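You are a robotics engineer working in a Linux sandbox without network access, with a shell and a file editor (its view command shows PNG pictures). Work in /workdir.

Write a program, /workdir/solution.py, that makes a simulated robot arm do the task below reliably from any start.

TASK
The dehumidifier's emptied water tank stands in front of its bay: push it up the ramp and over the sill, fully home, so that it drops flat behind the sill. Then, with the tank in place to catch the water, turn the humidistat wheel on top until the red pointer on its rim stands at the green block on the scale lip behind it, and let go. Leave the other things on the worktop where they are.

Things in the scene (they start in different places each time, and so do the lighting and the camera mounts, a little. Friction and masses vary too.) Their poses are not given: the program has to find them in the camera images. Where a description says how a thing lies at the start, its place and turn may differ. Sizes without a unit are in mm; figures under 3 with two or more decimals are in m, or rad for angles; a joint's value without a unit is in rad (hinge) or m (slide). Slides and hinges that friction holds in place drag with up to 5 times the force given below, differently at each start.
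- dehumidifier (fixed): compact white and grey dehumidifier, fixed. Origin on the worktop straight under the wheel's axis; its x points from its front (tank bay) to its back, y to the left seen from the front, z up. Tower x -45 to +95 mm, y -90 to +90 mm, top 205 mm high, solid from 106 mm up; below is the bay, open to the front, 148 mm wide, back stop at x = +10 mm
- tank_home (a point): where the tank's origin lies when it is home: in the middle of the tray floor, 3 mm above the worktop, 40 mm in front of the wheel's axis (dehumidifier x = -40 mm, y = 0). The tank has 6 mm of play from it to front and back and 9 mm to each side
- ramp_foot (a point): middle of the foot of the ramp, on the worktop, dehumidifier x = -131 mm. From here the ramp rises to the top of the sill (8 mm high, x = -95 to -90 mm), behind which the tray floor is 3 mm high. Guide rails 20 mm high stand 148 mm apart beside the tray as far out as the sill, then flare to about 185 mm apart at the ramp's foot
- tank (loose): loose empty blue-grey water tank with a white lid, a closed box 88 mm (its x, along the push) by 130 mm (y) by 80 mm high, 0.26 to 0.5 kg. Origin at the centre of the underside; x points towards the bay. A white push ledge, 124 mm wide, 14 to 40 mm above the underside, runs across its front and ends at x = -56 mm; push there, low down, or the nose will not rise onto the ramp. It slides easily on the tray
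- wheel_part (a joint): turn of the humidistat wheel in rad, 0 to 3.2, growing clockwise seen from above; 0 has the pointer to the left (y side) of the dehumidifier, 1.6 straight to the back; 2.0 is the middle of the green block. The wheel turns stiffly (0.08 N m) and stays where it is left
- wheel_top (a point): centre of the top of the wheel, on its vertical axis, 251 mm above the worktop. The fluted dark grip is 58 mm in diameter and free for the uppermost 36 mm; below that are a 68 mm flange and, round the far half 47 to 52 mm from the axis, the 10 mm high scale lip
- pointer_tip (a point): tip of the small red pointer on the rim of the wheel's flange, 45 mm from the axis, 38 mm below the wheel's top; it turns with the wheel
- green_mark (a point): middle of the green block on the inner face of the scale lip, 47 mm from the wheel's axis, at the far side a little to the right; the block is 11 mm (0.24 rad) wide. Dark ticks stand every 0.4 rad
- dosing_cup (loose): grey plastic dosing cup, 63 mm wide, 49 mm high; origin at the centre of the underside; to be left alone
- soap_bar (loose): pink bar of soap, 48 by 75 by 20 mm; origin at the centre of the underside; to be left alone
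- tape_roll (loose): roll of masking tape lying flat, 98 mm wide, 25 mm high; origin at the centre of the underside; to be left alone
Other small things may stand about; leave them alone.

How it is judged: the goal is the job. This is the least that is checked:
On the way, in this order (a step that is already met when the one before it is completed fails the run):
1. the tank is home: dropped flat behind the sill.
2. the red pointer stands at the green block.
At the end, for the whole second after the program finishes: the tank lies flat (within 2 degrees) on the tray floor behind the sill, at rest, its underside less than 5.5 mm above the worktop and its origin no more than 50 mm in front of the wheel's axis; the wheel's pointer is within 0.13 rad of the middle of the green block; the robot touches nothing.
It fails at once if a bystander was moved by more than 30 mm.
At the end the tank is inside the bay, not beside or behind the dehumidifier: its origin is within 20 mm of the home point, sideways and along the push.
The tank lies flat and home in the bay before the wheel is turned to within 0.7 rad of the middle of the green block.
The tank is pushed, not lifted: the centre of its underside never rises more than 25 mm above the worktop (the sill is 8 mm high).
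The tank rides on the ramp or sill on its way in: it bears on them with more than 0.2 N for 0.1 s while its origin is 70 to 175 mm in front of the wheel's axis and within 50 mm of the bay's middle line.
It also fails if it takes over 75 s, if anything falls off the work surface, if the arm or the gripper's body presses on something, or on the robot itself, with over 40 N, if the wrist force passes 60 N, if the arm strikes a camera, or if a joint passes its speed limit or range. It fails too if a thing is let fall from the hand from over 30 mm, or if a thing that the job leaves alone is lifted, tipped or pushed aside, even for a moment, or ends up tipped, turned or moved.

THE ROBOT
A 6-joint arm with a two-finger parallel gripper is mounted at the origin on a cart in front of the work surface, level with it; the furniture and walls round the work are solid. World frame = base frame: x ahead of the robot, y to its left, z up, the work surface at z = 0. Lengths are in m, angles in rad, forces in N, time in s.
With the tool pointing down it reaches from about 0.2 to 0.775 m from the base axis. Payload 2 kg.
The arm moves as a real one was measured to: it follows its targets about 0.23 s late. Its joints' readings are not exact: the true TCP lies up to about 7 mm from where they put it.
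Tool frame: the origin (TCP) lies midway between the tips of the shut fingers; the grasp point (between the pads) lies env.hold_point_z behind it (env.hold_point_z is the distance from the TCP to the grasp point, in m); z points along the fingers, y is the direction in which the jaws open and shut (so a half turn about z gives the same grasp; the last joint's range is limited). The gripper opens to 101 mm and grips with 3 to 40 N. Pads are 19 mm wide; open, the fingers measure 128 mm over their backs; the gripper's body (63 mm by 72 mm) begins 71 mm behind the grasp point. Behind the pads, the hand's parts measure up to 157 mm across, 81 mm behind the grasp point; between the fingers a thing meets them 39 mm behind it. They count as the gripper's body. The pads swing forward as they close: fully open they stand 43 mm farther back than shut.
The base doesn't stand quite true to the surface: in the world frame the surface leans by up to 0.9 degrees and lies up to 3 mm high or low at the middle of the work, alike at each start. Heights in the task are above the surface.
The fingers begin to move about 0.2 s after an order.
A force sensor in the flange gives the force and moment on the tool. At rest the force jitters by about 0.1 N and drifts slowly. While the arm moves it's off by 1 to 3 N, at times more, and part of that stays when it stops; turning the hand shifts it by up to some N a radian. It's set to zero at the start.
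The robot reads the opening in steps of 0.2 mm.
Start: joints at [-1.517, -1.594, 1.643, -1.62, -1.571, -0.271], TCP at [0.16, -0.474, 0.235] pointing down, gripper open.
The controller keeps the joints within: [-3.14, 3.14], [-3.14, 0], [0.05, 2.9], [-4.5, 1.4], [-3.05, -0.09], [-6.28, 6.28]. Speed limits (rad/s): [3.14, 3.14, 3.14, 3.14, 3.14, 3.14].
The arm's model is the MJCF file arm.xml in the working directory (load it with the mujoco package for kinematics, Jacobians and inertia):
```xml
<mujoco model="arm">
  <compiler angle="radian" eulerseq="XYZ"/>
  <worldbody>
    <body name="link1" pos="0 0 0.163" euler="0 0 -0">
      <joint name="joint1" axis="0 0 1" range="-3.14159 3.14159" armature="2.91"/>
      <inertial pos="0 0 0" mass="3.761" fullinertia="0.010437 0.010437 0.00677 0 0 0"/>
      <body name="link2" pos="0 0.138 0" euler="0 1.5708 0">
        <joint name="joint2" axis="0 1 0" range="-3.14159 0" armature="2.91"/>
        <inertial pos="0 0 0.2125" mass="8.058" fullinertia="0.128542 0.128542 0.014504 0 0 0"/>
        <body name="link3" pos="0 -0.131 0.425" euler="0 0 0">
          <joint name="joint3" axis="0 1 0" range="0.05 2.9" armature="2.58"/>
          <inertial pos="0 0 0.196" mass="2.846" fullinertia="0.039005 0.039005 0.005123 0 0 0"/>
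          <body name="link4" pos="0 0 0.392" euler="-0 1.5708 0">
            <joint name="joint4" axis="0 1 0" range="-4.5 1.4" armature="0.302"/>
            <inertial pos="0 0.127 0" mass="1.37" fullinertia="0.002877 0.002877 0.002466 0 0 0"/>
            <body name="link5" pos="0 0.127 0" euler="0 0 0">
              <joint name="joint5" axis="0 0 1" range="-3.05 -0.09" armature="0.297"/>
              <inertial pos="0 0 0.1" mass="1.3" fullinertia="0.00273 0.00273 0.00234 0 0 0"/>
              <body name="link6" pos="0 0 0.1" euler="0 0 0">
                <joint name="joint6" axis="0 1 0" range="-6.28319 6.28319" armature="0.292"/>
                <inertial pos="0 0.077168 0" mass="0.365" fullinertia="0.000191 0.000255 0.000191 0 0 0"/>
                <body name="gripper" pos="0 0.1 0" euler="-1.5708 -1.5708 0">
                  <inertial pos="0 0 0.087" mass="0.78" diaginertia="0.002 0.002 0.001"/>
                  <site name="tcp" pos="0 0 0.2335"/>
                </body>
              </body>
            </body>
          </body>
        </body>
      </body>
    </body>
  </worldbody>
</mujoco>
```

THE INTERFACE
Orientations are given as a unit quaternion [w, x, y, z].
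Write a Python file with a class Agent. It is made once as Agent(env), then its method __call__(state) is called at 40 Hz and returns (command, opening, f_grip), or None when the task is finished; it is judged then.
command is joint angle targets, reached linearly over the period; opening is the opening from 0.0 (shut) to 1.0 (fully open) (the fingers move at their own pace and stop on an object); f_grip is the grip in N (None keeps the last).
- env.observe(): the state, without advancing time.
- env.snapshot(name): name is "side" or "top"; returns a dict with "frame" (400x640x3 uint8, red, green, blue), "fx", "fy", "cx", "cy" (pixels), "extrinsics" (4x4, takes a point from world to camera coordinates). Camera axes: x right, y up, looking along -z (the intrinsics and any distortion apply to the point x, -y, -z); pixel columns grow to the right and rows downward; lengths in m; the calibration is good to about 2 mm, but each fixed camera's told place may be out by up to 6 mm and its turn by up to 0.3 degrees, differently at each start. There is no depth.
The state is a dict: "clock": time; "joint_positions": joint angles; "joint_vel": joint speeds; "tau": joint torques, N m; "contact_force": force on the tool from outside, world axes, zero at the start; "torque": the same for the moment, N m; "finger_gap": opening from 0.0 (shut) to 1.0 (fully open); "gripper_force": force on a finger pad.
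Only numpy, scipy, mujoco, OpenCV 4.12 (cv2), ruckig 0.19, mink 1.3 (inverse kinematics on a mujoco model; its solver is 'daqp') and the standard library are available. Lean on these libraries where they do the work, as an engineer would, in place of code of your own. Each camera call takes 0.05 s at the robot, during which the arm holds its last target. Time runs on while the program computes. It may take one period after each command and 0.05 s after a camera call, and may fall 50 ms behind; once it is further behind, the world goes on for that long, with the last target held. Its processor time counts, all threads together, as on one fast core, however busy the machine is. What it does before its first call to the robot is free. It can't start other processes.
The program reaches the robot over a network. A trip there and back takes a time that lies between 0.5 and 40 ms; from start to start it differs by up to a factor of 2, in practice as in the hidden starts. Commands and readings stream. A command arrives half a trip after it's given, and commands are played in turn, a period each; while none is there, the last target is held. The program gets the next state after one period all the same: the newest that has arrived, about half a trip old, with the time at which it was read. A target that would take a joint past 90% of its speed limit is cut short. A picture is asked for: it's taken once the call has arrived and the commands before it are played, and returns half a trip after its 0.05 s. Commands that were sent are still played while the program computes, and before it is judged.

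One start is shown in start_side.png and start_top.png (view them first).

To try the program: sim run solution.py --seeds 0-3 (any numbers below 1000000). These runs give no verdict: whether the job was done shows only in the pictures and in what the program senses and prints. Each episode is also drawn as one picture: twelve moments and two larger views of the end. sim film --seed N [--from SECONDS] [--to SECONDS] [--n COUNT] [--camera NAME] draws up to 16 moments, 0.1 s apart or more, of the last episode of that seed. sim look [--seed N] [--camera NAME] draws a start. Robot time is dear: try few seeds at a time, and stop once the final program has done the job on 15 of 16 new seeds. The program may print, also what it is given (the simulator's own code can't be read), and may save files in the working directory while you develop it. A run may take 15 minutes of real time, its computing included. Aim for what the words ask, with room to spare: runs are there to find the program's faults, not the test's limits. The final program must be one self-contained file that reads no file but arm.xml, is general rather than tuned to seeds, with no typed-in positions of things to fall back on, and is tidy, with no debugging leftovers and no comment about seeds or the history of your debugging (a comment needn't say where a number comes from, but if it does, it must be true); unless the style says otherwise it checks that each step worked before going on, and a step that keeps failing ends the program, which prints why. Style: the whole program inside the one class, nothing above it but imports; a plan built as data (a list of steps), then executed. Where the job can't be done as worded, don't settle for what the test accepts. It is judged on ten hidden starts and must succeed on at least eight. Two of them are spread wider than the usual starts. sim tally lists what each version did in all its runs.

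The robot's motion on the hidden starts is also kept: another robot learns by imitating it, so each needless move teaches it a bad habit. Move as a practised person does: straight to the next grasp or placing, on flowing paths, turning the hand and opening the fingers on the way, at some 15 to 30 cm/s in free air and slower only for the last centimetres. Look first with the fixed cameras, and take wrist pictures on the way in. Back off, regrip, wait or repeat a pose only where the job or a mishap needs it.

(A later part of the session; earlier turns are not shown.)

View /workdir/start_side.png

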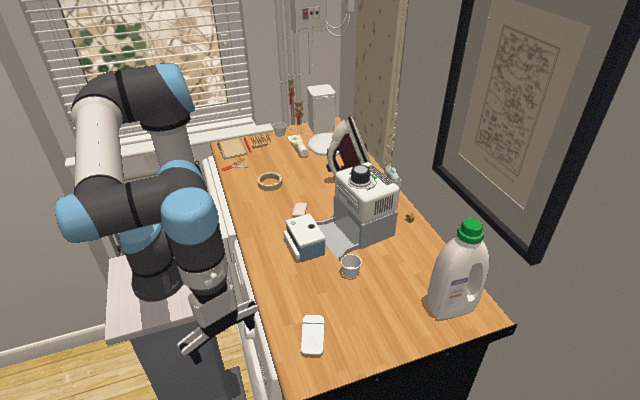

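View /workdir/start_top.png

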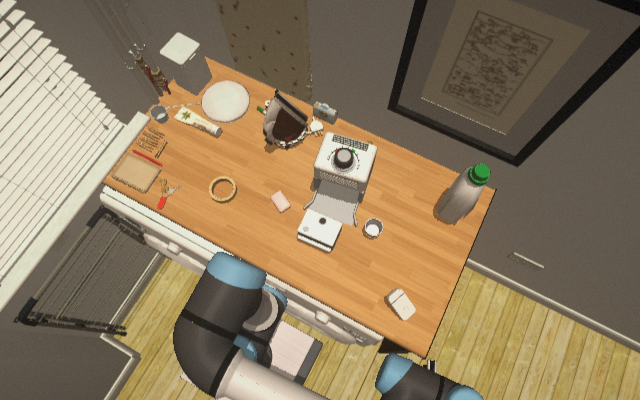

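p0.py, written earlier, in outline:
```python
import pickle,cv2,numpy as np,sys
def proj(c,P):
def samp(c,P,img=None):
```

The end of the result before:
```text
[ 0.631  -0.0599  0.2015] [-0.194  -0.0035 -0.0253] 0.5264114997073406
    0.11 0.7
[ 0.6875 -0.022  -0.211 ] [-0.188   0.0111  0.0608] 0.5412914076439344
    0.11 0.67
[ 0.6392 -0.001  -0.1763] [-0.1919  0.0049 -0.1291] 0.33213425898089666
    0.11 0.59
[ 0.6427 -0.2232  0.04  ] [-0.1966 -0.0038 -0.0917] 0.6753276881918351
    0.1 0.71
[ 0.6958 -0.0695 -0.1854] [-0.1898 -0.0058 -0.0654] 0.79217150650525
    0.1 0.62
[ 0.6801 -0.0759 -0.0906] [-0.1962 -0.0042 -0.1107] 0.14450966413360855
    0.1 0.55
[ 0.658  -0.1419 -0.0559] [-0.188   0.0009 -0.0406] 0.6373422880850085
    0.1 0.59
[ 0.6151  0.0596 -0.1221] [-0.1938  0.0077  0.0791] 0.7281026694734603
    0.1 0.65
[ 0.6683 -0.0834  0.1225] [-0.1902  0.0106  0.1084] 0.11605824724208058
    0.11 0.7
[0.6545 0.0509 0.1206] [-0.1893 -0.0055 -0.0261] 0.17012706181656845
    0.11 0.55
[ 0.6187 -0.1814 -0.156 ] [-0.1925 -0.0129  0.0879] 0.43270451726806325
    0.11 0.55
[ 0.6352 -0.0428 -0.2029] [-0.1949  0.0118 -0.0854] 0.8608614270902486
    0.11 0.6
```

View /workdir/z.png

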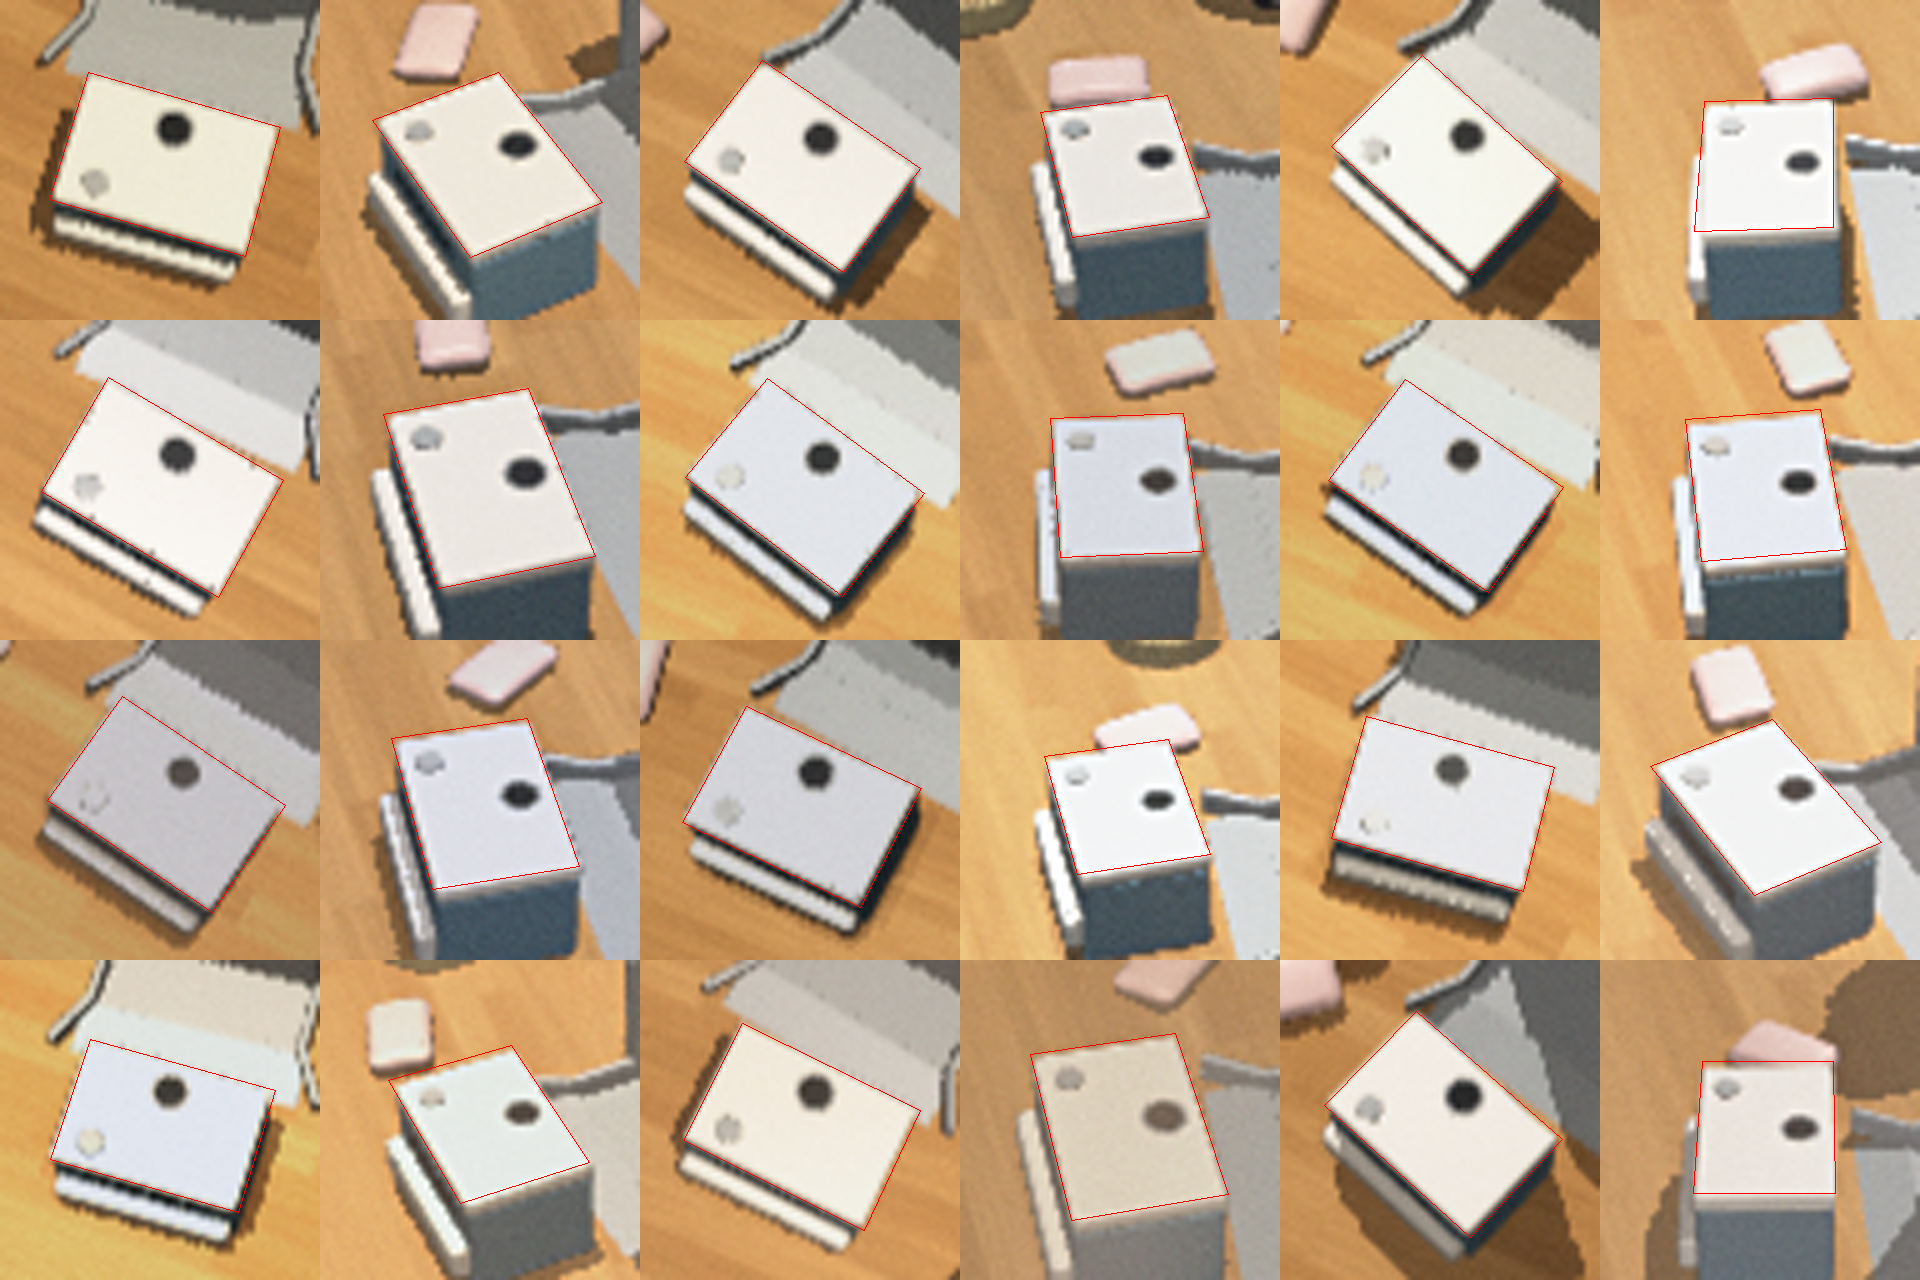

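```bash
cd /workdir; mkdir -p logs; cat > wrap.txt <<'E'


import pickle, os
Base = Agent
class Spy:
    def __init__(s, env): s.env = env; s.pics = []
    def observe(s): return s.env.observe()
    def snapshot(s, n):
        v = s.env.snapshot(n); s.pics.append((n, v)); return v
class Agent(Base):
    def __init__(s, env):
        s.log = []; s.spy = Spy(env); s.tail = None
        Base.__init__(s, s.spy)
    def __call__(s, st):
        if s.tail is None:
            out = Base.__call__(s, st)
            s.log.append((st['clock'], s.step, s.target.copy(), s.hand_pose(), np.array(st['contact_force']), np.array(st['torque']), st['finger_gap'], st['gripper_force'], np.array(st['joint_positions'])))
            if out is not None: return out
            print('done at', round(st['clock'], 2))
            up = s.target.copy(); up[2] = .33; away = up.copy(); away[:2] = .3, -.4; away[3] = -1
            s.tail = iter(list(s.trajectory([(up, .2), (away, .4)])) + [away] * 10 if AWAY else [])
        p = next(s.tail, None)
        if p is not None:
            s.state = st; return s.solve_ik(p), 1.0, None
        for n in ('top', 'side'):
            print('final', n, s.find_pointer(s.spy.snapshot(n), s.seen[n]))
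        k = len(os.listdir('/workdir/logs'))
        pickle.dump(dict(log=s.log, pics=s.spy.pics, seen=s.seen, unit=s.unit), open(f'/workdir/logs/{k}.pkl', 'wb')); print('log', k)
E
cat > mk.sh <<'E'
cat solution.py wrap.txt > dev.py; echo "AWAY=${1:-1}" >> dev.py
E
cat > pl.py <<'E'
import pickle,sys,numpy as np
d=pickle.load(open(f'logs/{sys.argv[1]}.pkl','rb'));u=d['unit'];c,s=np.cos(u[2]),np.sin(u[2]);R=np.array([[c,s,0],[-s,c,0],[0,0,1]])
t0,t1,k=float(sys.argv[2]),float(sys.argv[3]),int(sys.argv[4])
np.set_printoptions(suppress=True,linewidth=200,formatter={'float':lambda x:f'{x:6.1f}'})
for t,st,tg,h,f,tq,g,gf,q in [l for l in d['log'] if t0<=l[0]<=t1][::k]:
    L=lambda p:R@(p[:3]-[u[0],u[1],0])*1000
    print(f'{t:5.2f} {st[:5]}',L(tg),L(h),f'{tg[3]-u[2]:5.2f} {h[3]-u[2]:5.2f} F',R@f,f'Tz {tq[2]:5.2f} gap {g*101:5.1f} {gf:4.1f}')
E
sh mk.sh; sim run dev.py --seeds 0; python pl.py 0 0 30 4; ls pics
```

```text
seed 0: ran (20.02 s, 0.07 s of it while the program computed)
  peaks (forces smoothed over 0.04 s; joint_speed as a share of its limit): {'wrist_N': 32.7, 'joint_speed': 0.41}
  printed:
    [ 0.6875 -0.022  -0.2107] [-0.1879  0.0112  0.0567] 0.5402247709828012
    short -0.004534733534185247
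    shift 3.514384920634897e-05
    side 2.1286376582358004
    done at 16.11
    final top 2.0103869970454262
    final side 2.080008378318062
    log 0
seed 0 drawn, picture: /workdir/pics/film_13_0.png
1 run
 0.00 push  [-421.8 -552.2  235.0] [-421.8 -552.2  235.0] -1.04 -1.04 F [   0.0    0.0    0.0] Tz  0.00 gap 100.9  0.0
 0.28 push  [-421.7 -551.6  235.0] [-421.8 -552.2  235.0] -1.03 -1.04 F [   0.1   -0.2    0.1] Tz -0.00 gap 100.9  0.0
 0.38 push  [-420.7 -547.1  234.9] [-421.8 -552.1  235.0] -1.03 -1.04 F [  -0.1   -0.3    0.1] Tz  0.00 gap 100.9  0.0
 0.48 push  [-417.7 -533.4  234.8] [-421.5 -550.9  234.9] -1.00 -1.03 F [  -0.0   -0.7   -0.8] Tz  0.00 gap  94.7  0.0
 0.58 push  [-412.8 -510.6  234.3] [-420.5 -546.0  234.8] -0.95 -1.02 F [  -2.0   -0.9   -1.2] Tz  0.00 gap  85.0  0.0
 0.68 push  [-407.0 -483.9  233.5] [-417.8 -534.2  234.7] -0.90 -1.00 F [  -2.5   -0.7   -0.3] Tz  0.00 gap  71.9  0.0
 0.78 push  [-401.0 -456.5  232.2] [-413.5 -515.6  234.6] -0.85 -0.96 F [  -2.4   -0.5    0.1] Tz  0.00 gap  60.1  0.0
 0.88 push  [-395.0 -429.2  230.5] [-408.2 -492.5  234.1] -0.79 -0.92 F [  -2.1   -1.7   -0.9] Tz -0.00 gap  59.9  0.0
 0.98 push  [-389.0 -402.0  228.3] [-402.4 -467.0  233.2] -0.74 -0.87 F [  -2.0   -1.1   -1.5] Tz  0.00 gap  59.9  0.0
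 1.08 push  [-383.0 -374.8  225.6] [-396.4 -440.4  231.7] -0.69 -0.82 F [  -2.5    0.6    0.0] Tz  0.00 gap  59.9  0.0
 1.18 push  [-377.0 -347.6  222.4] [-390.4 -413.5  229.7] -0.63 -0.76 F [  -1.9   -0.6   -0.5] Tz  0.01 gap  59.9  0.0
 1.28 push  [-370.9 -320.6  218.6] [-384.3 -386.4  227.2] -0.58 -0.71 F [  -4.1   -0.8   -0.2] Tz  0.00 gap  59.9  0.0
 1.38 push  [-364.8 -293.6  214.1] [-378.2 -359.3  224.1] -0.53 -0.66 F [  -2.6    1.4   -0.7] Tz  0.02 gap  59.9  0.0
 1.48 push  [-358.7 -266.8  209.0] [-372.0 -332.2  220.4] -0.48 -0.60 F [  -3.2   -0.6   -0.2] Tz  0.00 gap  59.9  0.0
 1.58 push  [-352.5 -240.1  203.2] [-365.8 -305.3  216.1] -0.42 -0.55 F [  -3.6   -0.1   -0.3] Tz  0.01 gap  59.9  0.0
 1.68 push  [-346.3 -213.7  196.5] [-359.6 -278.5  211.2] -0.37 -0.50 F [  -4.6   -1.7   -0.9] Tz  0.01 gap  59.9  0.0
 1.78 push  [-340.0 -187.5  188.9] [-353.4 -251.9  205.5] -0.32 -0.45 F [  -6.6   -1.3   -0.8] Tz  0.02 gap  59.9  0.0
 1.88 push  [-333.6 -161.6  180.3] [-347.1 -225.5  199.0] -0.27 -0.39 F [  -4.2   -2.0   -1.3] Tz  0.01 gap  59.9  0.0
 1.98 push  [-327.2 -136.3  170.4] [-340.8 -199.4  191.7] -0.22 -0.34 F [  -4.8   -2.5   -1.1] Tz  0.01 gap  59.9  0.0
 2.08 push  [-320.7 -111.6  159.1] [-334.5 -173.7  183.4] -0.17 -0.29 F [  -5.5   -2.4   -1.0] Tz  0.02 gap  59.9  0.0
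 2.18 push  [-314.2  -87.7  146.1] [-328.0 -148.4  173.9] -0.13 -0.24 F [  -6.7   -2.5   -1.1] Tz  0.02 gap  59.9  0.0
 2.28 push  [-307.6  -65.2  131.1] [-321.5 -123.7  163.1] -0.08 -0.19 F [  -4.9   -0.8   -0.5] Tz  0.03 gap  59.9  0.0
 2.38 push  [-301.0  -44.4  113.9] [-314.9  -99.8  150.7] -0.04 -0.15 F [  -6.6   -3.5   -1.9] Tz  0.03 gap  59.9  0.0
 2.48 push  [-294.8  -26.7   95.1] [-308.3  -77.1  136.4] -0.01 -0.10 F [  -6.6   -3.8   -1.8] Tz  0.03 gap  59.9  0.0
 2.58 push  [-289.6  -13.6   77.4] [-301.7  -56.0  120.2]  0.02 -0.06 F [  -6.3   -3.0   -1.0] Tz  0.03 gap  59.9  0.0
 2.68 push  [-286.1   -5.8   64.0] [-295.8  -37.6  102.7]  0.03 -0.03 F [  -6.6   -3.8   -2.4] Tz  0.04 gap  59.9  0.0
 2.78 push  [-283.7   -1.5   53.7] [-290.9  -23.0   86.0]  0.04  0.00 F [  -5.2   -3.0   -3.3] Tz  0.04 gap  59.9  0.0
 2.88 push  [-281.8    1.4   44.3] [-287.4  -12.7   71.7]  0.05  0.02 F [  -6.0   -4.3   -1.3] Tz  0.04 gap  59.9  0.0
 2.98 push  [-279.9    3.6   34.7] [-284.7   -5.9   59.8]  0.05  0.03 F [  -6.7   -4.4   -1.3] Tz  0.04 gap  59.9  0.0
 3.08 push  [-277.9    5.0   25.4] [-282.4   -1.4   49.2]  0.05  0.04 F [  -6.3   -3.1   -1.0] Tz  0.03 gap  59.9  0.0
 3.18 push  [-274.8    5.9   17.7] [-280.4    1.7   39.2]  0.06  0.05 F [  -6.8   -4.7   -1.6] Tz  0.03 gap  59.9  0.0
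 3.28 push  [-269.5    6.5   13.6] [-278.3    3.7   30.0]  0.06  0.05 F [  -6.8   -4.1   -1.5] Tz  0.04 gap  59.9  0.0
 3.38 push  [-262.3    6.9   12.4] [-275.2    5.0   22.4]  0.06  0.05 F [  -6.9   -4.1   -1.8] Tz  0.03 gap  59.9  0.0
 3.48 push  [-254.4    7.1   12.2] [-270.6    5.9   17.3]  0.05  0.06 F [  -7.6   -3.4   -1.5] Tz  0.04 gap  59.9  0.0
 3.58 push  [-246.5    6.6   12.2] [-264.4    6.5   14.6]  0.05  0.06 F [  -7.0   -4.2   -1.7] Tz  0.03 gap  59.9  0.0
 3.68 push  [-238.6    5.7   12.2] [-257.3    6.7   13.3]  0.04  0.05 F [  -7.0   -3.9   -1.5] Tz  0.04 gap  59.9  0.0
 3.78 push  [-230.7    4.5   12.2] [-249.7    6.5   12.8]  0.03  0.05 F [  -6.8   -4.6   -1.0] Tz  0.04 gap  59.9  0.0
 3.88 push  [-222.8    3.2   12.2] [-242.0    5.8   12.5]  0.02  0.04 F [  -7.1   -3.9   -1.4] Tz  0.06 gap  59.9  0.4
 3.98 push  [-214.8    2.0   12.2] [-234.2    4.8   12.4]  0.01  0.04 F [  -8.8   -3.4   -0.5] Tz  0.05 gap  59.9  0.6
 4.08 push  [-206.9    0.9   12.2] [-226.3    3.7   12.3]  0.01  0.03 F [  -7.4   -4.4   -1.5] Tz  0.03 gap  59.9  0.5
 4.18 push  [-199.0    0.3   12.2] [-218.4    2.6   12.3]  0.00  0.02 F [  -7.7   -4.4   -2.0] Tz  0.04 gap  59.9  0.5
 4.28 push  [-191.0    0.0   12.2] [-210.5    1.6   12.2]  0.00  0.01 F [  -7.8   -3.7   -2.4] Tz  0.04 gap  59.9  0.5
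 4.38 push  [-183.0    0.0   12.2] [-202.6    0.8   12.2]  0.00  0.01 F [  -8.9   -3.8   -2.5] Tz  0.04 gap  59.9  0.5
 4.48 push  [-175.0    0.0   12.2] [-194.6    0.4   12.2] -0.00  0.00 F [  -7.9   -3.1   -1.9] Tz  0.04 gap  59.9  0.4
 4.58 push  [-167.0    0.0   12.2] [-186.6    0.2   12.2] -0.00  0.00 F [  -7.4   -3.9   -2.1] Tz  0.03 gap  59.9  0.4
 4.68 push  [-159.0   -0.0   12.2] [-178.6    0.1   12.2] -0.00  0.00 F [  -7.8   -4.9   -1.6] Tz  0.03 gap  59.9  0.5
 4.78 push  [-151.0    0.0   12.2] [-170.7    0.0   12.2] -0.00  0.00 F [  -8.2   -4.3   -2.5] Tz  0.03 gap  59.9  0.5
 4.88 push  [-143.0    0.0   12.2] [-162.7    0.0   12.2] -0.00  0.00 F [  -7.6   -4.0   -1.6] Tz  0.03 gap  59.9  0.6
 4.98 push  [-135.0    0.0   12.2] [-154.7    0.0   12.2] -0.00  0.00 F [  -7.5   -4.2   -1.1] Tz  0.02 gap  59.9  0.7
 5.08 push  [-127.1   -0.0   12.2] [-146.6    0.0   12.2] -0.00  0.00 F [  -8.5   -3.8   -1.7] Tz  0.04 gap  59.9  0.7
 5.18 push  [-119.7    0.0   12.2] [-138.6    0.0   12.2] -0.00  0.00 F [  -8.4   -5.2   -1.2] Tz  0.03 gap  59.9  0.6
 5.28 push  [-114.0    0.0   12.2] [-130.6    0.0   12.3] -0.00  0.00 F [  -6.2   -4.1   -2.1] Tz  0.03 gap  59.9  0.0
 5.38 push  [-110.8    0.0   12.2] [-123.5    0.0   12.2] -0.00  0.00 F [  -7.2   -3.2   -1.5] Tz  0.03 gap  59.9  0.3
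 5.48 push  [-108.9    0.0   12.2] [-117.7   -0.0   12.2] -0.00 -0.00 F [  -7.1   -4.1   -2.2] Tz  0.03 gap  59.9  0.3
 5.58 push  [-107.4   -0.0   12.2] [-113.5   -0.0   12.2] -0.00 -0.00 F [  -7.5   -3.9   -1.8] Tz  0.03 gap  59.9  0.3
 5.68 push  [-105.9    0.0   12.2] [-110.7   -0.0   12.1] -0.00  0.00 F [  -7.0   -4.0   -1.6] Tz  0.02 gap  59.9  0.3
 5.78 push  [-104.4   -0.0   12.2] [-108.6    0.0   12.1] -0.00 -0.00 F [  -7.2   -4.0   -1.7] Tz  0.03 gap  59.9  0.3
 5.88 push  [-102.9    0.0   12.2] [-106.9    0.0   12.1] -0.00  0.00 F [  -6.9   -3.9   -1.5] Tz  0.04 gap  59.9  0.3
 5.98 push  [-101.4    0.0   12.2] [-105.3    0.0   12.1] -0.00  0.00 F [  -7.3   -3.6   -1.5] Tz  0.03 gap  59.9  0.3
 6.08 push  [ -99.9    0.0   12.2] [-103.7    0.0   12.1] -0.00  0.00 F [  -7.5   -3.0   -2.5] Tz  0.04 gap  59.9  0.3
 6.18 push  [ -98.4    0.0   12.2] [-102.1    0.0   12.2] -0.00  0.00 F [  -7.3   -3.5   -1.1] Tz  0.03 gap  59.9  0.4
 6.28 push  [ -96.9    0.0   12.2] [-100.6    0.0   12.2] -0.00  0.00 F [  -8.0   -3.8   -1.6] Tz  0.03 gap  59.9  0.4
 6.38 push  [ -95.4    0.0   12.2] [ -99.1    0.0   12.2] -0.00 -0.00 F [  -7.4   -3.7   -1.0] Tz  0.03 gap  59.9  0.4
 6.48 push  [ -93.9    0.0   12.2] [ -97.7    0.0   12.2] -0.00  0.00 F [  -8.0   -3.8   -0.8] Tz  0.03 gap  59.9  0.4
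 6.58 push  [ -92.4    0.0   12.2] [ -96.1    0.0   12.2] -0.00  0.00 F [  -7.9   -3.7   -1.0] Tz  0.04 gap  59.9  0.4
 6.68 push  [ -90.9    0.0   12.2] [ -94.6    0.0   12.2] -0.00  0.00 F [  -7.4   -3.3   -1.0] Tz  0.04 gap  59.9  0.4
 6.78 push  [ -89.4    0.0   12.2] [ -93.1    0.0   12.2] -0.00  0.00 F [  -8.4   -3.8   -1.2] Tz  0.04 gap  59.9  0.4
 6.88 reach [ -92.6    0.1   12.1] [ -92.3    0.1   11.8]  0.00 -0.00 F [ -19.4   -2.0    4.4] Tz -0.25 gap  60.1  6.2
 6.98 reach [ -93.3    0.1   12.3] [ -92.3    0.2   11.7]  0.00 -0.00 F [ -16.6   -2.5    2.8] Tz -0.23 gap  60.1  4.6
 7.08 reach [ -96.1    0.1   14.3] [ -92.6    0.2   11.9]  0.00  0.00 F [  -9.6   -3.0   -2.0] Tz -0.03 gap  59.9  1.4
 7.18 reach [-101.6    0.1   22.1] [ -93.4    0.1   12.6]  0.00  0.00 F [  -6.8   -3.2   -1.4] Tz  0.03 gap  59.9  0.0
 7.28 reach [-107.7    0.1   39.4] [ -96.2    0.0   15.0]  0.00 -0.00 F [  -5.8   -3.8   -2.4] Tz  0.03 gap  59.9  0.0
 7.38 reach [-112.6    0.1   64.2] [-100.6    0.0   22.3]  0.00 -0.00 F [  -6.2   -3.8   -2.4] Tz  0.02 gap  59.9  0.0
 7.48 reach [-116.0    0.0   91.7] [-105.3    0.1   36.6]  0.00  0.00 F [  -6.8   -3.2   -2.4] Tz  0.03 gap  59.9  0.0
 7.58 reach [-117.8    0.0  119.6] [-109.3    0.1   57.0]  0.00  0.00 F [  -5.4   -3.5   -2.9] Tz  0.03 gap  59.9  0.0
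 7.68 reach [-117.3    0.0  147.5] [-112.2    0.0   81.4]  0.00  0.00 F [  -8.0   -4.2   -1.2] Tz  0.03 gap  59.9  0.0
 7.78 reach [-113.9    0.0  175.0] [-114.0    0.0  107.7]  0.00  0.00 F [  -6.7   -2.6   -1.6] Tz  0.05 gap  65.1  0.0
 7.88 reach [-106.4    0.0  201.5] [-113.9    0.0  135.0]  0.00  0.00 F [  -7.5   -3.0    0.4] Tz  0.05 gap  77.7  0.0
 7.98 reach [ -93.8    0.0  225.5] [-111.1    0.0  162.3]  0.00  0.00 F [  -8.4   -4.4   -0.2] Tz  0.05 gap  89.1  0.0
 8.08 reach [ -75.4    0.0  244.4] [-104.7    0.0  188.9]  0.00  0.00 F [  -7.4   -2.8   -0.1] Tz  0.05 gap  89.9  0.0
 8.18 reach [ -52.2    0.0  254.6] [ -93.8    0.0  213.3]  0.00  0.00 F [  -7.7   -3.2    0.1] Tz  0.05 gap  89.9  0.0
 8.28 reach [ -28.3    0.0  253.6] [ -77.9    0.0  233.2]  0.00  0.00 F [  -6.9   -3.3   -0.1] Tz  0.05 gap  89.9  0.0
 8.38 reach [  -9.6    0.0  243.2] [ -58.0   -0.0  245.7]  0.00  0.00 F [  -8.0   -4.0    1.8] Tz  0.06 gap  89.9  0.0
 8.48 reach [   0.3    0.0  230.6] [ -37.3   -0.0  248.6]  0.00 -0.00 F [  -6.8   -4.3    1.7] Tz  0.05 gap  89.9  0.0
 8.58 reach [   3.6    0.0  221.6] [ -19.9   -0.1  243.3]  0.00 -0.00 F [  -6.2   -3.8   -0.9] Tz  0.05 gap  89.9  0.0
 8.68 reach [   4.4    0.0  217.3] [  -8.1   -0.1  234.5]  0.00 -0.00 F [  -6.3   -4.3   -1.0] Tz  0.06 gap  89.9  0.0
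 8.78 reach [   4.5    0.0  216.1] [  -1.4   -0.1  226.4]  0.00 -0.00 F [  -5.5   -3.5   -0.1] Tz  0.06 gap  89.9  0.0
 8.88 reach [   4.5    0.0  216.0] [   1.8   -0.0  221.1] -0.00 -0.00 F [  -7.0   -3.6   -0.8] Tz  0.06 gap  89.9  0.0
 8.98 reach [   4.5    0.0  216.0] [   3.4   -0.0  218.2] -0.00 -0.00 F [  -7.1   -4.5    0.5] Tz  0.05 gap  89.9  0.0
 9.08 reach [   4.5    0.0  216.0] [   4.0   -0.0  216.9] -0.00 -0.00 F [  -7.8   -4.7    0.1] Tz  0.06 gap  89.9  0.0
 9.18 reach [   4.5    0.0  216.0] [   4.3   -0.0  216.4] -0.00 -0.00 F [  -7.2   -4.2    0.2] Tz  0.06 gap  89.9  0.0
 9.28 grasp [   4.5    0.0  216.0] [   4.4    0.0  216.2] -0.00 -0.00 F [  -7.1   -4.1    0.5] Tz  0.05 gap  89.9  0.0
 9.38 grasp [   4.5    0.0  216.0] [   4.5   -0.0  216.1] -0.00  0.00 F [  -6.9   -3.7    0.1] Tz  0.06 gap  89.9  0.0
 9.48 grasp [   4.5    0.0  216.0] [   4.5    0.0  216.0] -0.00  0.00 F [  -6.8   -4.1    0.2] Tz  0.06 gap  82.3  0.0
 9.58 grasp [   4.5    0.0  216.0] [   4.5   -0.0  216.0] -0.00 -0.00 F [  -6.9   -4.1   -0.2] Tz  0.06 gap  69.1  0.0
 9.68 grasp [   4.5    0.0  216.0] [   4.7   -1.1  216.5] -0.00 -0.00 F [ -10.2  -15.4   10.4] Tz  0.01 gap  58.7  5.3
 9.78 grasp [   4.5    0.0  216.0] [   4.7   -1.5  216.8] -0.00 -0.00 F [  -9.5  -13.3    7.0] Tz  0.03 gap  57.9  6.6
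 9.88 grasp [   4.5    0.0  216.0] [   4.7   -1.5  216.8] -0.00 -0.00 F [  -9.3  -13.2    6.9] Tz  0.03 gap  57.9  6.6
 9.98 grasp [   4.5    0.0  216.0] [   4.7   -1.5  216.8] -0.00 -0.00 F [  -9.4  -13.0    7.0] Tz  0.03 gap  57.9  6.6
10.08 grasp [   4.5    0.0  216.0] [   4.7   -1.5  216.8] -0.00 -0.00 F [  -9.4  -12.9    7.1] Tz  0.03 gap  57.9  6.6
10.18 grasp [   4.5    0.0  216.0] [   4.7   -1.5  216.8] -0.00 -0.00 F [  -9.3  -13.1    7.0] Tz  0.03 gap  57.9  6.6
10.28 grasp [   4.5    0.0  216.0] [   4.7   -1.5  216.8] -0.00 -0.00 F [  -9.2  -12.9    7.1] Tz  0.03 gap  57.9  6.6
10.38 grasp [   4.5    0.0  216.0] [   4.7   -1.5  216.8] -0.00 -0.00 F [  -9.6  -13.2    7.2] Tz  0.03 gap  57.9  6.6
10.48 grasp [   4.5    0.0  216.0] [   4.7   -1.5  216.8] -0.00 -0.00 F [  -9.3  -13.1    7.2] Tz  0.03 gap  57.9  6.6
10.58 grasp [   4.5    0.0  216.0] [   4.7   -1.5  216.8] -0.00 -0.00 F [  -9.4  -13.2    7.1] Tz  0.03 gap  57.9  6.6
10.68 grasp [   4.5    0.0  216.0] [   4.7   -1.5  216.8] -0.00 -0.00 F [  -9.3  -13.1    7.2] Tz  0.03 gap  57.9  6.7
10.78 grasp [   4.5    0.0  216.0] [   4.7   -1.5  216.8] -0.00 -0.00 F [  -9.4  -13.5    7.2] Tz  0.04 gap  57.9  6.7
10.88 grasp [   4.5    0.0  216.0] [   4.7   -1.5  216.8] -0.00 -0.00 F [  -9.5  -13.2    7.5] Tz  0.04 gap  57.9  6.7
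10.98 grasp [   4.5    0.0  216.0] [   4.7   -1.5  216.8] -0.00 -0.00 F [  -9.3  -13.2    7.2] Tz  0.04 gap  57.9  6.7
11.08 grasp [   4.5    0.0  216.0] [   4.7   -1.5  216.8] -0.00 -0.00 F [  -9.3  -13.4    7.1] Tz  0.03 gap  57.9  6.7
11.18 grasp [   4.5    0.0  216.0] [   4.7   -1.5  216.8] -0.00 -0.00 F [  -9.4  -13.2    7.1] Tz  0.04 gap  57.9  6.7
11.28 grasp [   4.5    0.0  216.0] [   4.7   -1.5  216.8] -0.00 -0.00 F [  -9.3  -13.4    7.1] Tz  0.03 gap  57.9  6.7
11.38 grasp [   4.5    0.0  216.0] [   4.7   -1.5  216.8] -0.00 -0.00 F [  -9.6  -13.4    7.1] Tz  0.03 gap  57.9  6.7
11.48 grasp [   4.5    0.0  216.0] [   4.8   -1.5  217.1] -0.00 -0.00 F [ -11.8  -13.2    5.9] Tz  0.00 gap  57.2 40.1
11.58 grasp [   4.5    0.0  216.0] [   4.7   -1.5  217.1] -0.00 -0.00 F [ -10.6  -13.2    9.6] Tz  0.02 gap  57.2 39.8
11.68 grasp [   4.5    0.0  216.0] [   4.7   -1.5  217.1] -0.00 -0.00 F [ -10.7  -12.9    9.9] Tz  0.02 gap  57.2 39.8
11.78 grasp [   4.5    0.0  216.0] [   4.7   -1.5  217.1] -0.00 -0.00 F [ -10.4  -13.0    9.7] Tz  0.02 gap  57.2 39.8
11.88 grasp [   4.5    0.0  216.0] [   4.7   -1.5  217.1] -0.00 -0.00 F [ -10.8  -13.1    9.7] Tz  0.02 gap  57.2 39.8
11.98 turn  [   4.5   -0.0  216.0] [   4.7   -1.5  217.1] -0.00 -0.00 F [ -10.6  -13.0    9.8] Tz  0.02 gap  57.2 39.8
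12.08 turn  [   4.5   -0.1  216.0] [   4.7   -1.5  217.1] -0.00 -0.00 F [ -10.7  -13.1    9.8] Tz  0.03 gap  57.2 39.8
12.18 turn  [   4.5   -0.2  216.0] [   4.7   -1.6  217.1] -0.03 -0.00 F [ -10.4  -12.9    9.5] Tz  0.22 gap  57.2 40.0
12.28 turn  [   4.4   -0.3  216.0] [   4.7   -1.6  217.1] -0.09 -0.01 F [ -10.4  -12.9    9.5] Tz  0.33 gap  57.2 40.0
12.38 turn  [   4.4   -0.3  216.0] [   4.7   -1.7  217.1] -0.18 -0.03 F [ -10.4  -13.0    9.8] Tz  0.34 gap  57.2 40.0
12.48 turn  [   4.4   -0.4  216.0] [   4.7   -1.8  217.1] -0.27 -0.08 F [  -8.8  -12.6   10.2] Tz  0.33 gap  57.2 40.0
12.58 turn  [   4.3   -0.5  216.0] [   4.7   -2.0  217.1] -0.37 -0.16 F [  -8.8  -13.2    9.5] Tz  0.35 gap  57.2 40.0
12.68 turn  [   4.3   -0.6  216.0] [   4.6   -2.3  217.1] -0.47 -0.24 F [  -9.6  -15.3    9.6] Tz  0.35 gap  57.2 40.1
12.78 turn  [   4.3   -0.7  216.0] [   4.6   -2.5  217.1] -0.57 -0.34 F [  -9.8  -15.1   10.3] Tz  0.35 gap  57.2 40.1
12.88 turn  [   4.3   -0.8  216.0] [   4.5   -2.8  217.1] -0.67 -0.43 F [ -10.8  -15.8   10.5] Tz  0.36 gap  57.2 40.1
12.98 turn  [   4.2   -1.0  216.0] [   4.4   -3.0  217.1] -0.77 -0.53 F [ -10.6  -17.3   10.7] Tz  0.36 gap  57.2 40.2
13.08 turn  [   4.2   -1.1  216.0] [   4.3   -3.2  217.1] -0.87 -0.63 F [ -10.8  -17.0   11.5] Tz  0.37 gap  57.2 40.3
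13.18 turn  [   4.2   -1.2  216.0] [   4.1   -3.5  217.1] -0.97 -0.73 F [ -12.9  -17.9   11.5] Tz  0.37 gap  57.2 40.4
13.28 turn  [   4.1   -1.4  216.0] [   4.0   -3.7  217.1] -1.07 -0.83 F [ -14.1  -19.4   10.8] Tz  0.37 gap  57.2 40.5
13.38 turn  [   4.0   -1.5  216.0] [   3.8   -3.9  217.1] -1.17 -0.93 F [ -15.0  -19.1   11.1] Tz  0.38 gap  57.2 40.6
13.48 turn  [   3.9   -1.7  216.0] [   3.6   -4.1  217.1] -1.27 -1.03 F [ -17.5  -19.1   12.1] Tz  0.39 gap  57.2 40.7
13.58 turn  [   3.8   -1.8  216.0] [   3.4   -4.3  217.1] -1.36 -1.13 F [ -17.3  -20.2   12.4] Tz  0.39 gap  57.2 40.8
13.68 turn  [   3.7   -2.0  216.0] [   3.1   -4.4  217.1] -1.43 -1.23 F [ -18.6  -19.7   12.9] Tz  0.40 gap  57.2 40.9
13.78 turn  [   3.6   -2.1  216.0] [   2.9   -4.5  217.1] -1.45 -1.32 F [ -20.1  -19.8   13.7] Tz  0.40 gap  57.2 41.0
13.88 turn  [   3.5   -2.3  216.0] [   2.7   -4.6  217.1] -1.46 -1.38 F [ -20.9  -19.3   13.0] Tz  0.40 gap  57.2 41.0
13.98 turn  [   3.4   -2.3  216.0] [   2.6   -4.7  217.1] -1.46 -1.42 F [ -20.5  -18.8   13.9] Tz  0.39 gap  57.2 41.0
14.08 turn  [   3.4   -2.3  216.0] [   2.5   -4.7  217.1] -1.46 -1.44 F [ -19.5  -18.1   13.1] Tz  0.38 gap  57.2 40.9
14.18 turn  [   3.4   -2.3  216.0] [   2.5   -4.7  217.1] -1.46 -1.45 F [ -18.9  -18.0   12.9] Tz  0.37 gap  57.2 40.9
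14.28 turn  [   3.4   -2.3  216.0] [   2.4   -4.7  217.1] -1.46 -1.46 F [ -19.0  -17.9   12.6] Tz  0.37 gap  57.2 40.9
14.43 let g [   3.4   -2.3  216.0] [   2.4   -4.8  217.1] -1.46 -1.46 F [ -18.6  -18.3   12.2] Tz  0.36 gap  57.2 40.9
14.53 let g [   3.4   -2.3  216.0] [   2.4   -4.8  217.1] -1.46 -1.46 F [ -18.4  -17.9   12.8] Tz  0.36 gap  57.2 40.9
14.63 let g [   3.4   -2.3  216.0] [   2.2   -4.5  216.6] -1.46 -1.46 F [  -1.8   -8.7   -5.0] Tz  0.22 gap  59.3  3.3
14.73 let g [   3.4   -2.3  216.0] [   3.4   -2.5  216.1] -1.46 -1.46 F [   2.6   -0.3   -0.1] Tz  0.00 gap  71.8  0.0
14.83 let g [   3.4   -2.3  216.0] [   3.4   -2.4  216.0] -1.46 -1.46 F [   2.5   -0.5   -0.5] Tz  0.00 gap  84.2  0.0
14.93 let g [   3.4   -2.3  216.0] [   3.4   -2.4  216.0] -1.46 -1.46 F [   2.8   -0.4   -0.5] Tz  0.00 gap  89.9  0.0
15.03 let g [   3.4   -2.3  216.0] [   3.4   -2.3  216.0] -1.46 -1.46 F [   2.8   -0.5   -0.4] Tz  0.00 gap  89.9  0.0
15.13 let g [   3.4   -2.3  216.0] [   3.4   -2.3  216.0] -1.46 -1.46 F [   2.8   -0.3   -0.4] Tz -0.01 gap  89.9  0.0
15.23 let g [   3.4   -2.3  216.1] [   3.4   -2.3  216.0] -1.46 -1.46 F [   2.9   -0.8   -0.5] Tz  0.00 gap  89.9  0.0
15.33 let g [   3.4   -2.3  217.2] [   3.4   -2.3  216.0] -1.46 -1.46 F [   2.7   -0.3   -0.5] Tz  0.00 gap  89.9  0.0
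15.43 let g [   3.4   -2.3  221.3] [   3.3   -2.3  216.3] -1.46 -1.46 F [   2.7   -0.6   -0.8] Tz  0.00 gap  89.9  0.0
15.53 let g [   3.4   -2.3  228.9] [   3.3   -2.4  217.6] -1.46 -1.46 F [   2.6   -1.0   -1.1] Tz -0.00 gap  89.9  0.0
15.63 let g [   3.4   -2.3  238.4] [   3.3   -2.3  221.2] -1.46 -1.46 F [   3.7   -0.2   -1.1] Tz  0.01 gap  89.9  0.0
15.73 let g [   3.4   -2.3  247.3] [   3.4   -2.3  227.4] -1.46 -1.46 F [   3.9   -0.3   -0.5] Tz -0.00 gap  89.9  0.0
15.83 let g [   3.4   -2.3  253.2] [   3.5   -2.3  235.3] -1.46 -1.46 F [   2.7   -0.4   -0.3] Tz -0.01 gap  89.9  0.0
15.93 let g [   3.4   -2.3  255.6] [   3.6   -2.3  243.2] -1.46 -1.46 F [   3.0    0.3   -0.9] Tz  0.01 gap  89.9  0.0
16.03 let g [   3.4   -2.3  256.0] [   3.6   -2.3  249.2] -1.46 -1.46 F [   3.7   -0.5   -0.0] Tz -0.00 gap  89.9  0.0
film_13_0.png
look_1.png
```

View /workdir/pics/film_13_0.png

```bash
cd /workdir; python pl.py 0 6.7 7.1 1;python pl.py 0 9.5 9.85 1; sim film --seed 0 --from 3.5 --to 15 --n 12 --camera side; sim film --seed 0 --camera x; cat > vp.py <<'E'
import pickle,sys,cv2,numpy as np
from p0 import proj
rows=[]
for k in sys.argv[1:]:
    d=pickle.load(open(f'logs/{k}.pkl','rb'));row=[]
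    for n,v in d['pics'][2:]:
        u,w=proj(v,np.r_[d['unit'][:2],.18]).astype(int)
        row.append(cv2.resize(v['frame'][w-55:w+55,u-55:u+45,::-1],None,fx=4,fy=4,interpolation=cv2.INTER_CUBIC))
    rows.append(np.hstack(row))
W=max(r.shape[1] for r in rows)
cv2.imwrite('z.png',np.vstack([np.pad(r,((0,0),(0,W-r.shape[1]),(0,0))) for r in rows]))
E
python vp.py 0
```

View /workdir/z.png

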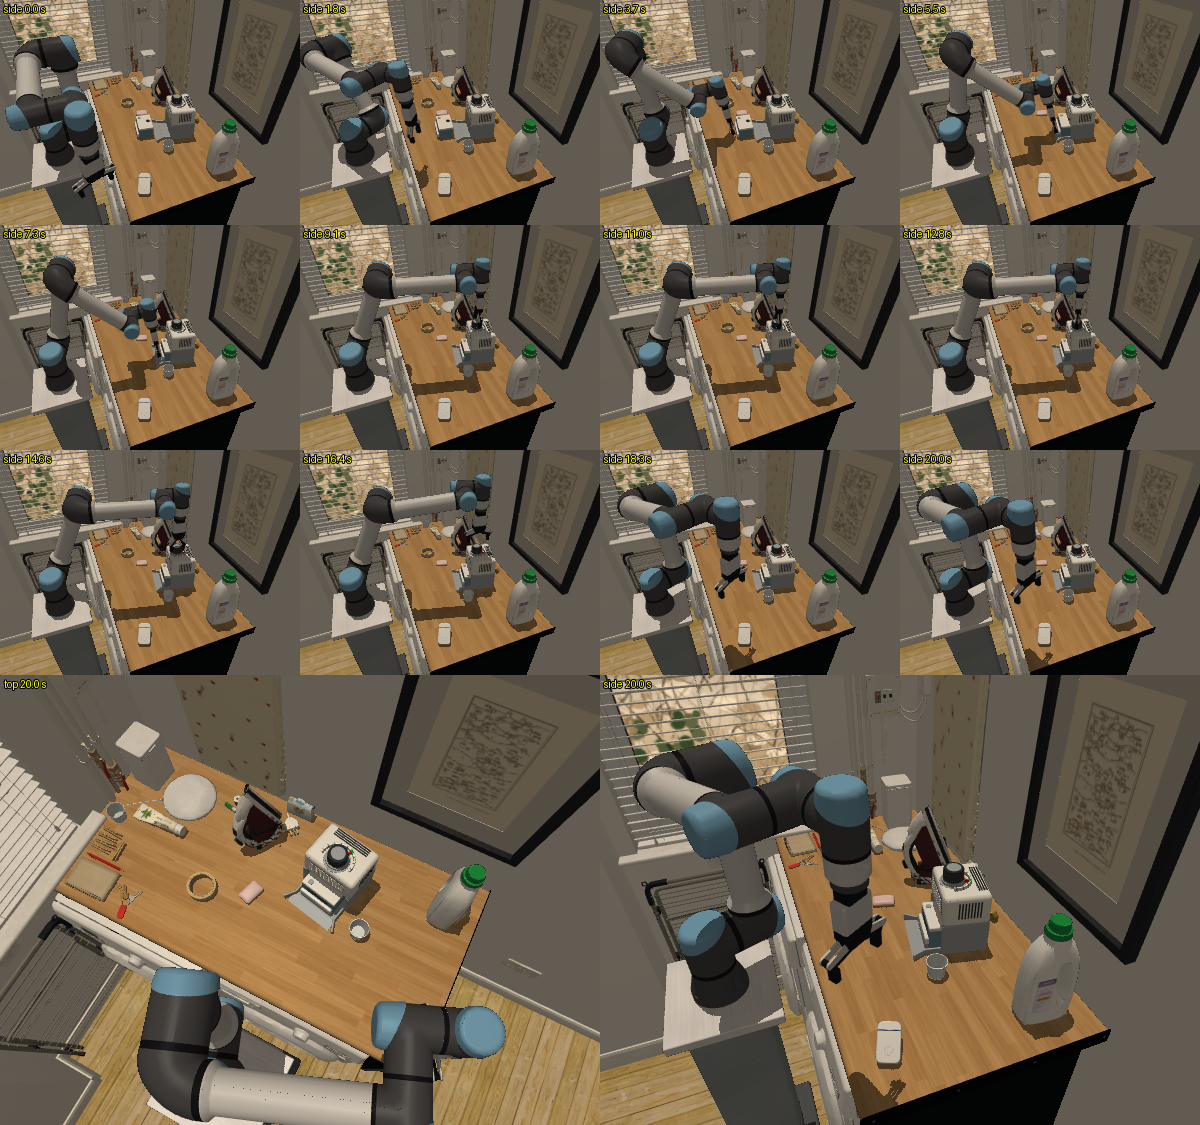

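```text
 6.71 push  [ -90.5    0.0   12.2] [ -94.3    0.0   12.2] -0.00  0.00 F [  -7.5   -3.1   -1.1] Tz  0.04 gap  59.9  0.4
 6.73 push  [ -90.2    0.0   12.2] [ -93.9    0.0   12.2] -0.00  0.00 F [  -7.6   -3.6   -1.1] Tz  0.03 gap  59.9  0.4
 6.76 push  [ -89.8    0.0   12.2] [ -93.5    0.0   12.2] -0.00  0.00 F [  -8.2   -3.5   -1.0] Tz  0.04 gap  59.9  0.4
 6.78 push  [ -89.4    0.0   12.2] [ -93.1    0.0   12.2] -0.00  0.00 F [  -8.4   -3.8   -1.2] Tz  0.04 gap  59.9  0.4
 6.81 push  [ -89.0    0.0   12.2] [ -92.8    0.0   12.2] -0.00  0.00 F [ -10.7   -3.3   -0.3] Tz  0.02 gap  59.9  1.8
 6.83 reach [ -92.6    0.1   12.1] [ -92.6    0.1   12.1]  0.00  0.00 F [ -14.0   -2.8    1.4] Tz -0.08 gap  59.9  3.3
 6.86 reach [ -92.6    0.1   12.1] [ -92.4    0.1   12.0]  0.00  0.00 F [ -16.8   -2.5    2.8] Tz -0.16 gap  60.1  4.7
 6.88 reach [ -92.6    0.1   12.1] [ -92.3    0.1   11.8]  0.00 -0.00 F [ -19.4   -2.0    4.4] Tz -0.25 gap  60.1  6.2
 6.91 reach [ -92.7    0.1   12.1] [ -92.2    0.2   11.7]  0.00 -0.00 F [ -20.9   -2.0    5.2] Tz -0.30 gap  60.1  6.8
 6.93 reach [ -92.8    0.1   12.2] [ -92.2    0.2   11.7]  0.00 -0.00 F [ -19.6   -2.3    4.9] Tz -0.29 gap  60.1  6.3
 6.96 reach [ -93.0    0.1   12.2] [ -92.3    0.2   11.7]  0.00 -0.00 F [ -18.3   -2.5    4.0] Tz -0.27 gap  60.1  5.5
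 6.98 reach [ -93.3    0.1   12.3] [ -92.3    0.2   11.7]  0.00 -0.00 F [ -16.6   -2.5    2.8] Tz -0.23 gap  60.1  4.6
 7.01 reach [ -93.7    0.1   12.6] [ -92.4    0.2   11.7]  0.00  0.00 F [ -14.8   -2.9    1.5] Tz -0.18 gap  60.1  3.8
 7.03 reach [ -94.3    0.1   12.9] [ -92.5    0.2   11.8]  0.00  0.00 F [ -12.8   -3.3    0.1] Tz -0.14 gap  60.1  3.0
 7.06 reach [ -95.1    0.1   13.5] [ -92.6    0.2   11.8]  0.00  0.00 F [ -11.6   -3.0   -0.8] Tz -0.08 gap  59.9  2.2
 7.08 reach [ -96.1    0.1   14.3] [ -92.6    0.2   11.9]  0.00  0.00 F [  -9.6   -3.0   -2.0] Tz -0.03 gap  59.9  1.4
 9.51 grasp [   4.5    0.0  216.0] [   4.5   -0.0  216.0] -0.00 -0.00 F [  -6.9   -3.9   -0.0] Tz  0.06 gap  79.2  0.0
 9.53 grasp [   4.5    0.0  216.0] [   4.5   -0.0  216.0] -0.00 -0.00 F [  -6.7   -4.1   -0.1] Tz  0.06 gap  75.9  0.0
 9.56 grasp [   4.5    0.0  216.0] [   4.5   -0.0  216.0] -0.00 -0.00 F [  -6.8   -3.8   -0.0] Tz  0.05 gap  72.5  0.0
 9.58 grasp [   4.5    0.0  216.0] [   4.5   -0.0  216.0] -0.00 -0.00 F [  -6.9   -4.1   -0.2] Tz  0.06 gap  69.1  0.0
 9.61 grasp [   4.5    0.0  216.0] [   4.5    0.0  216.0] -0.00  0.00 F [  -6.8   -4.1   -0.1] Tz  0.06 gap  66.0  0.0
 9.63 grasp [   4.5    0.0  216.0] [   4.5   -0.0  216.0] -0.00 -0.00 F [  -6.9   -4.0   -0.2] Tz  0.06 gap  62.7  0.0
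 9.66 grasp [   4.5    0.0  216.0] [   4.6   -0.3  216.1] -0.00 -0.00 F [  -8.4  -14.7   10.1] Tz  0.07 gap  60.3  5.1
 9.68 grasp [   4.5    0.0  216.0] [   4.7   -1.1  216.5] -0.00 -0.00 F [ -10.2  -15.4   10.4] Tz  0.01 gap  58.7  5.3
 9.71 grasp [   4.5    0.0  216.0] [   4.7   -1.4  216.7] -0.00 -0.00 F [ -10.6  -15.1    8.4] Tz  0.01 gap  57.9  6.4
 9.73 grasp [   4.5    0.0  216.0] [   4.7   -1.5  216.8] -0.00 -0.00 F [  -9.4  -13.3    6.7] Tz  0.03 gap  57.9  6.7
 9.76 grasp [   4.5    0.0  216.0] [   4.7   -1.5  216.8] -0.00 -0.00 F [  -9.5  -13.4    7.1] Tz  0.02 gap  57.9  6.7
 9.78 grasp [   4.5    0.0  216.0] [   4.7   -1.5  216.8] -0.00 -0.00 F [  -9.5  -13.3    7.0] Tz  0.03 gap  57.9  6.6
 9.81 grasp [   4.5    0.0  216.0] [   4.7   -1.5  216.8] -0.00 -0.00 F [  -9.5  -13.3    7.1] Tz  0.03 gap  57.9  6.6
 9.83 grasp [   4.5    0.0  216.0] [   4.7   -1.5  216.8] -0.00 -0.00 F [  -9.5  -13.3    7.2] Tz  0.03 gap  57.9  6.6
picture: /workdir/pics/part_0_0.png
refused: cameras: side, top
```

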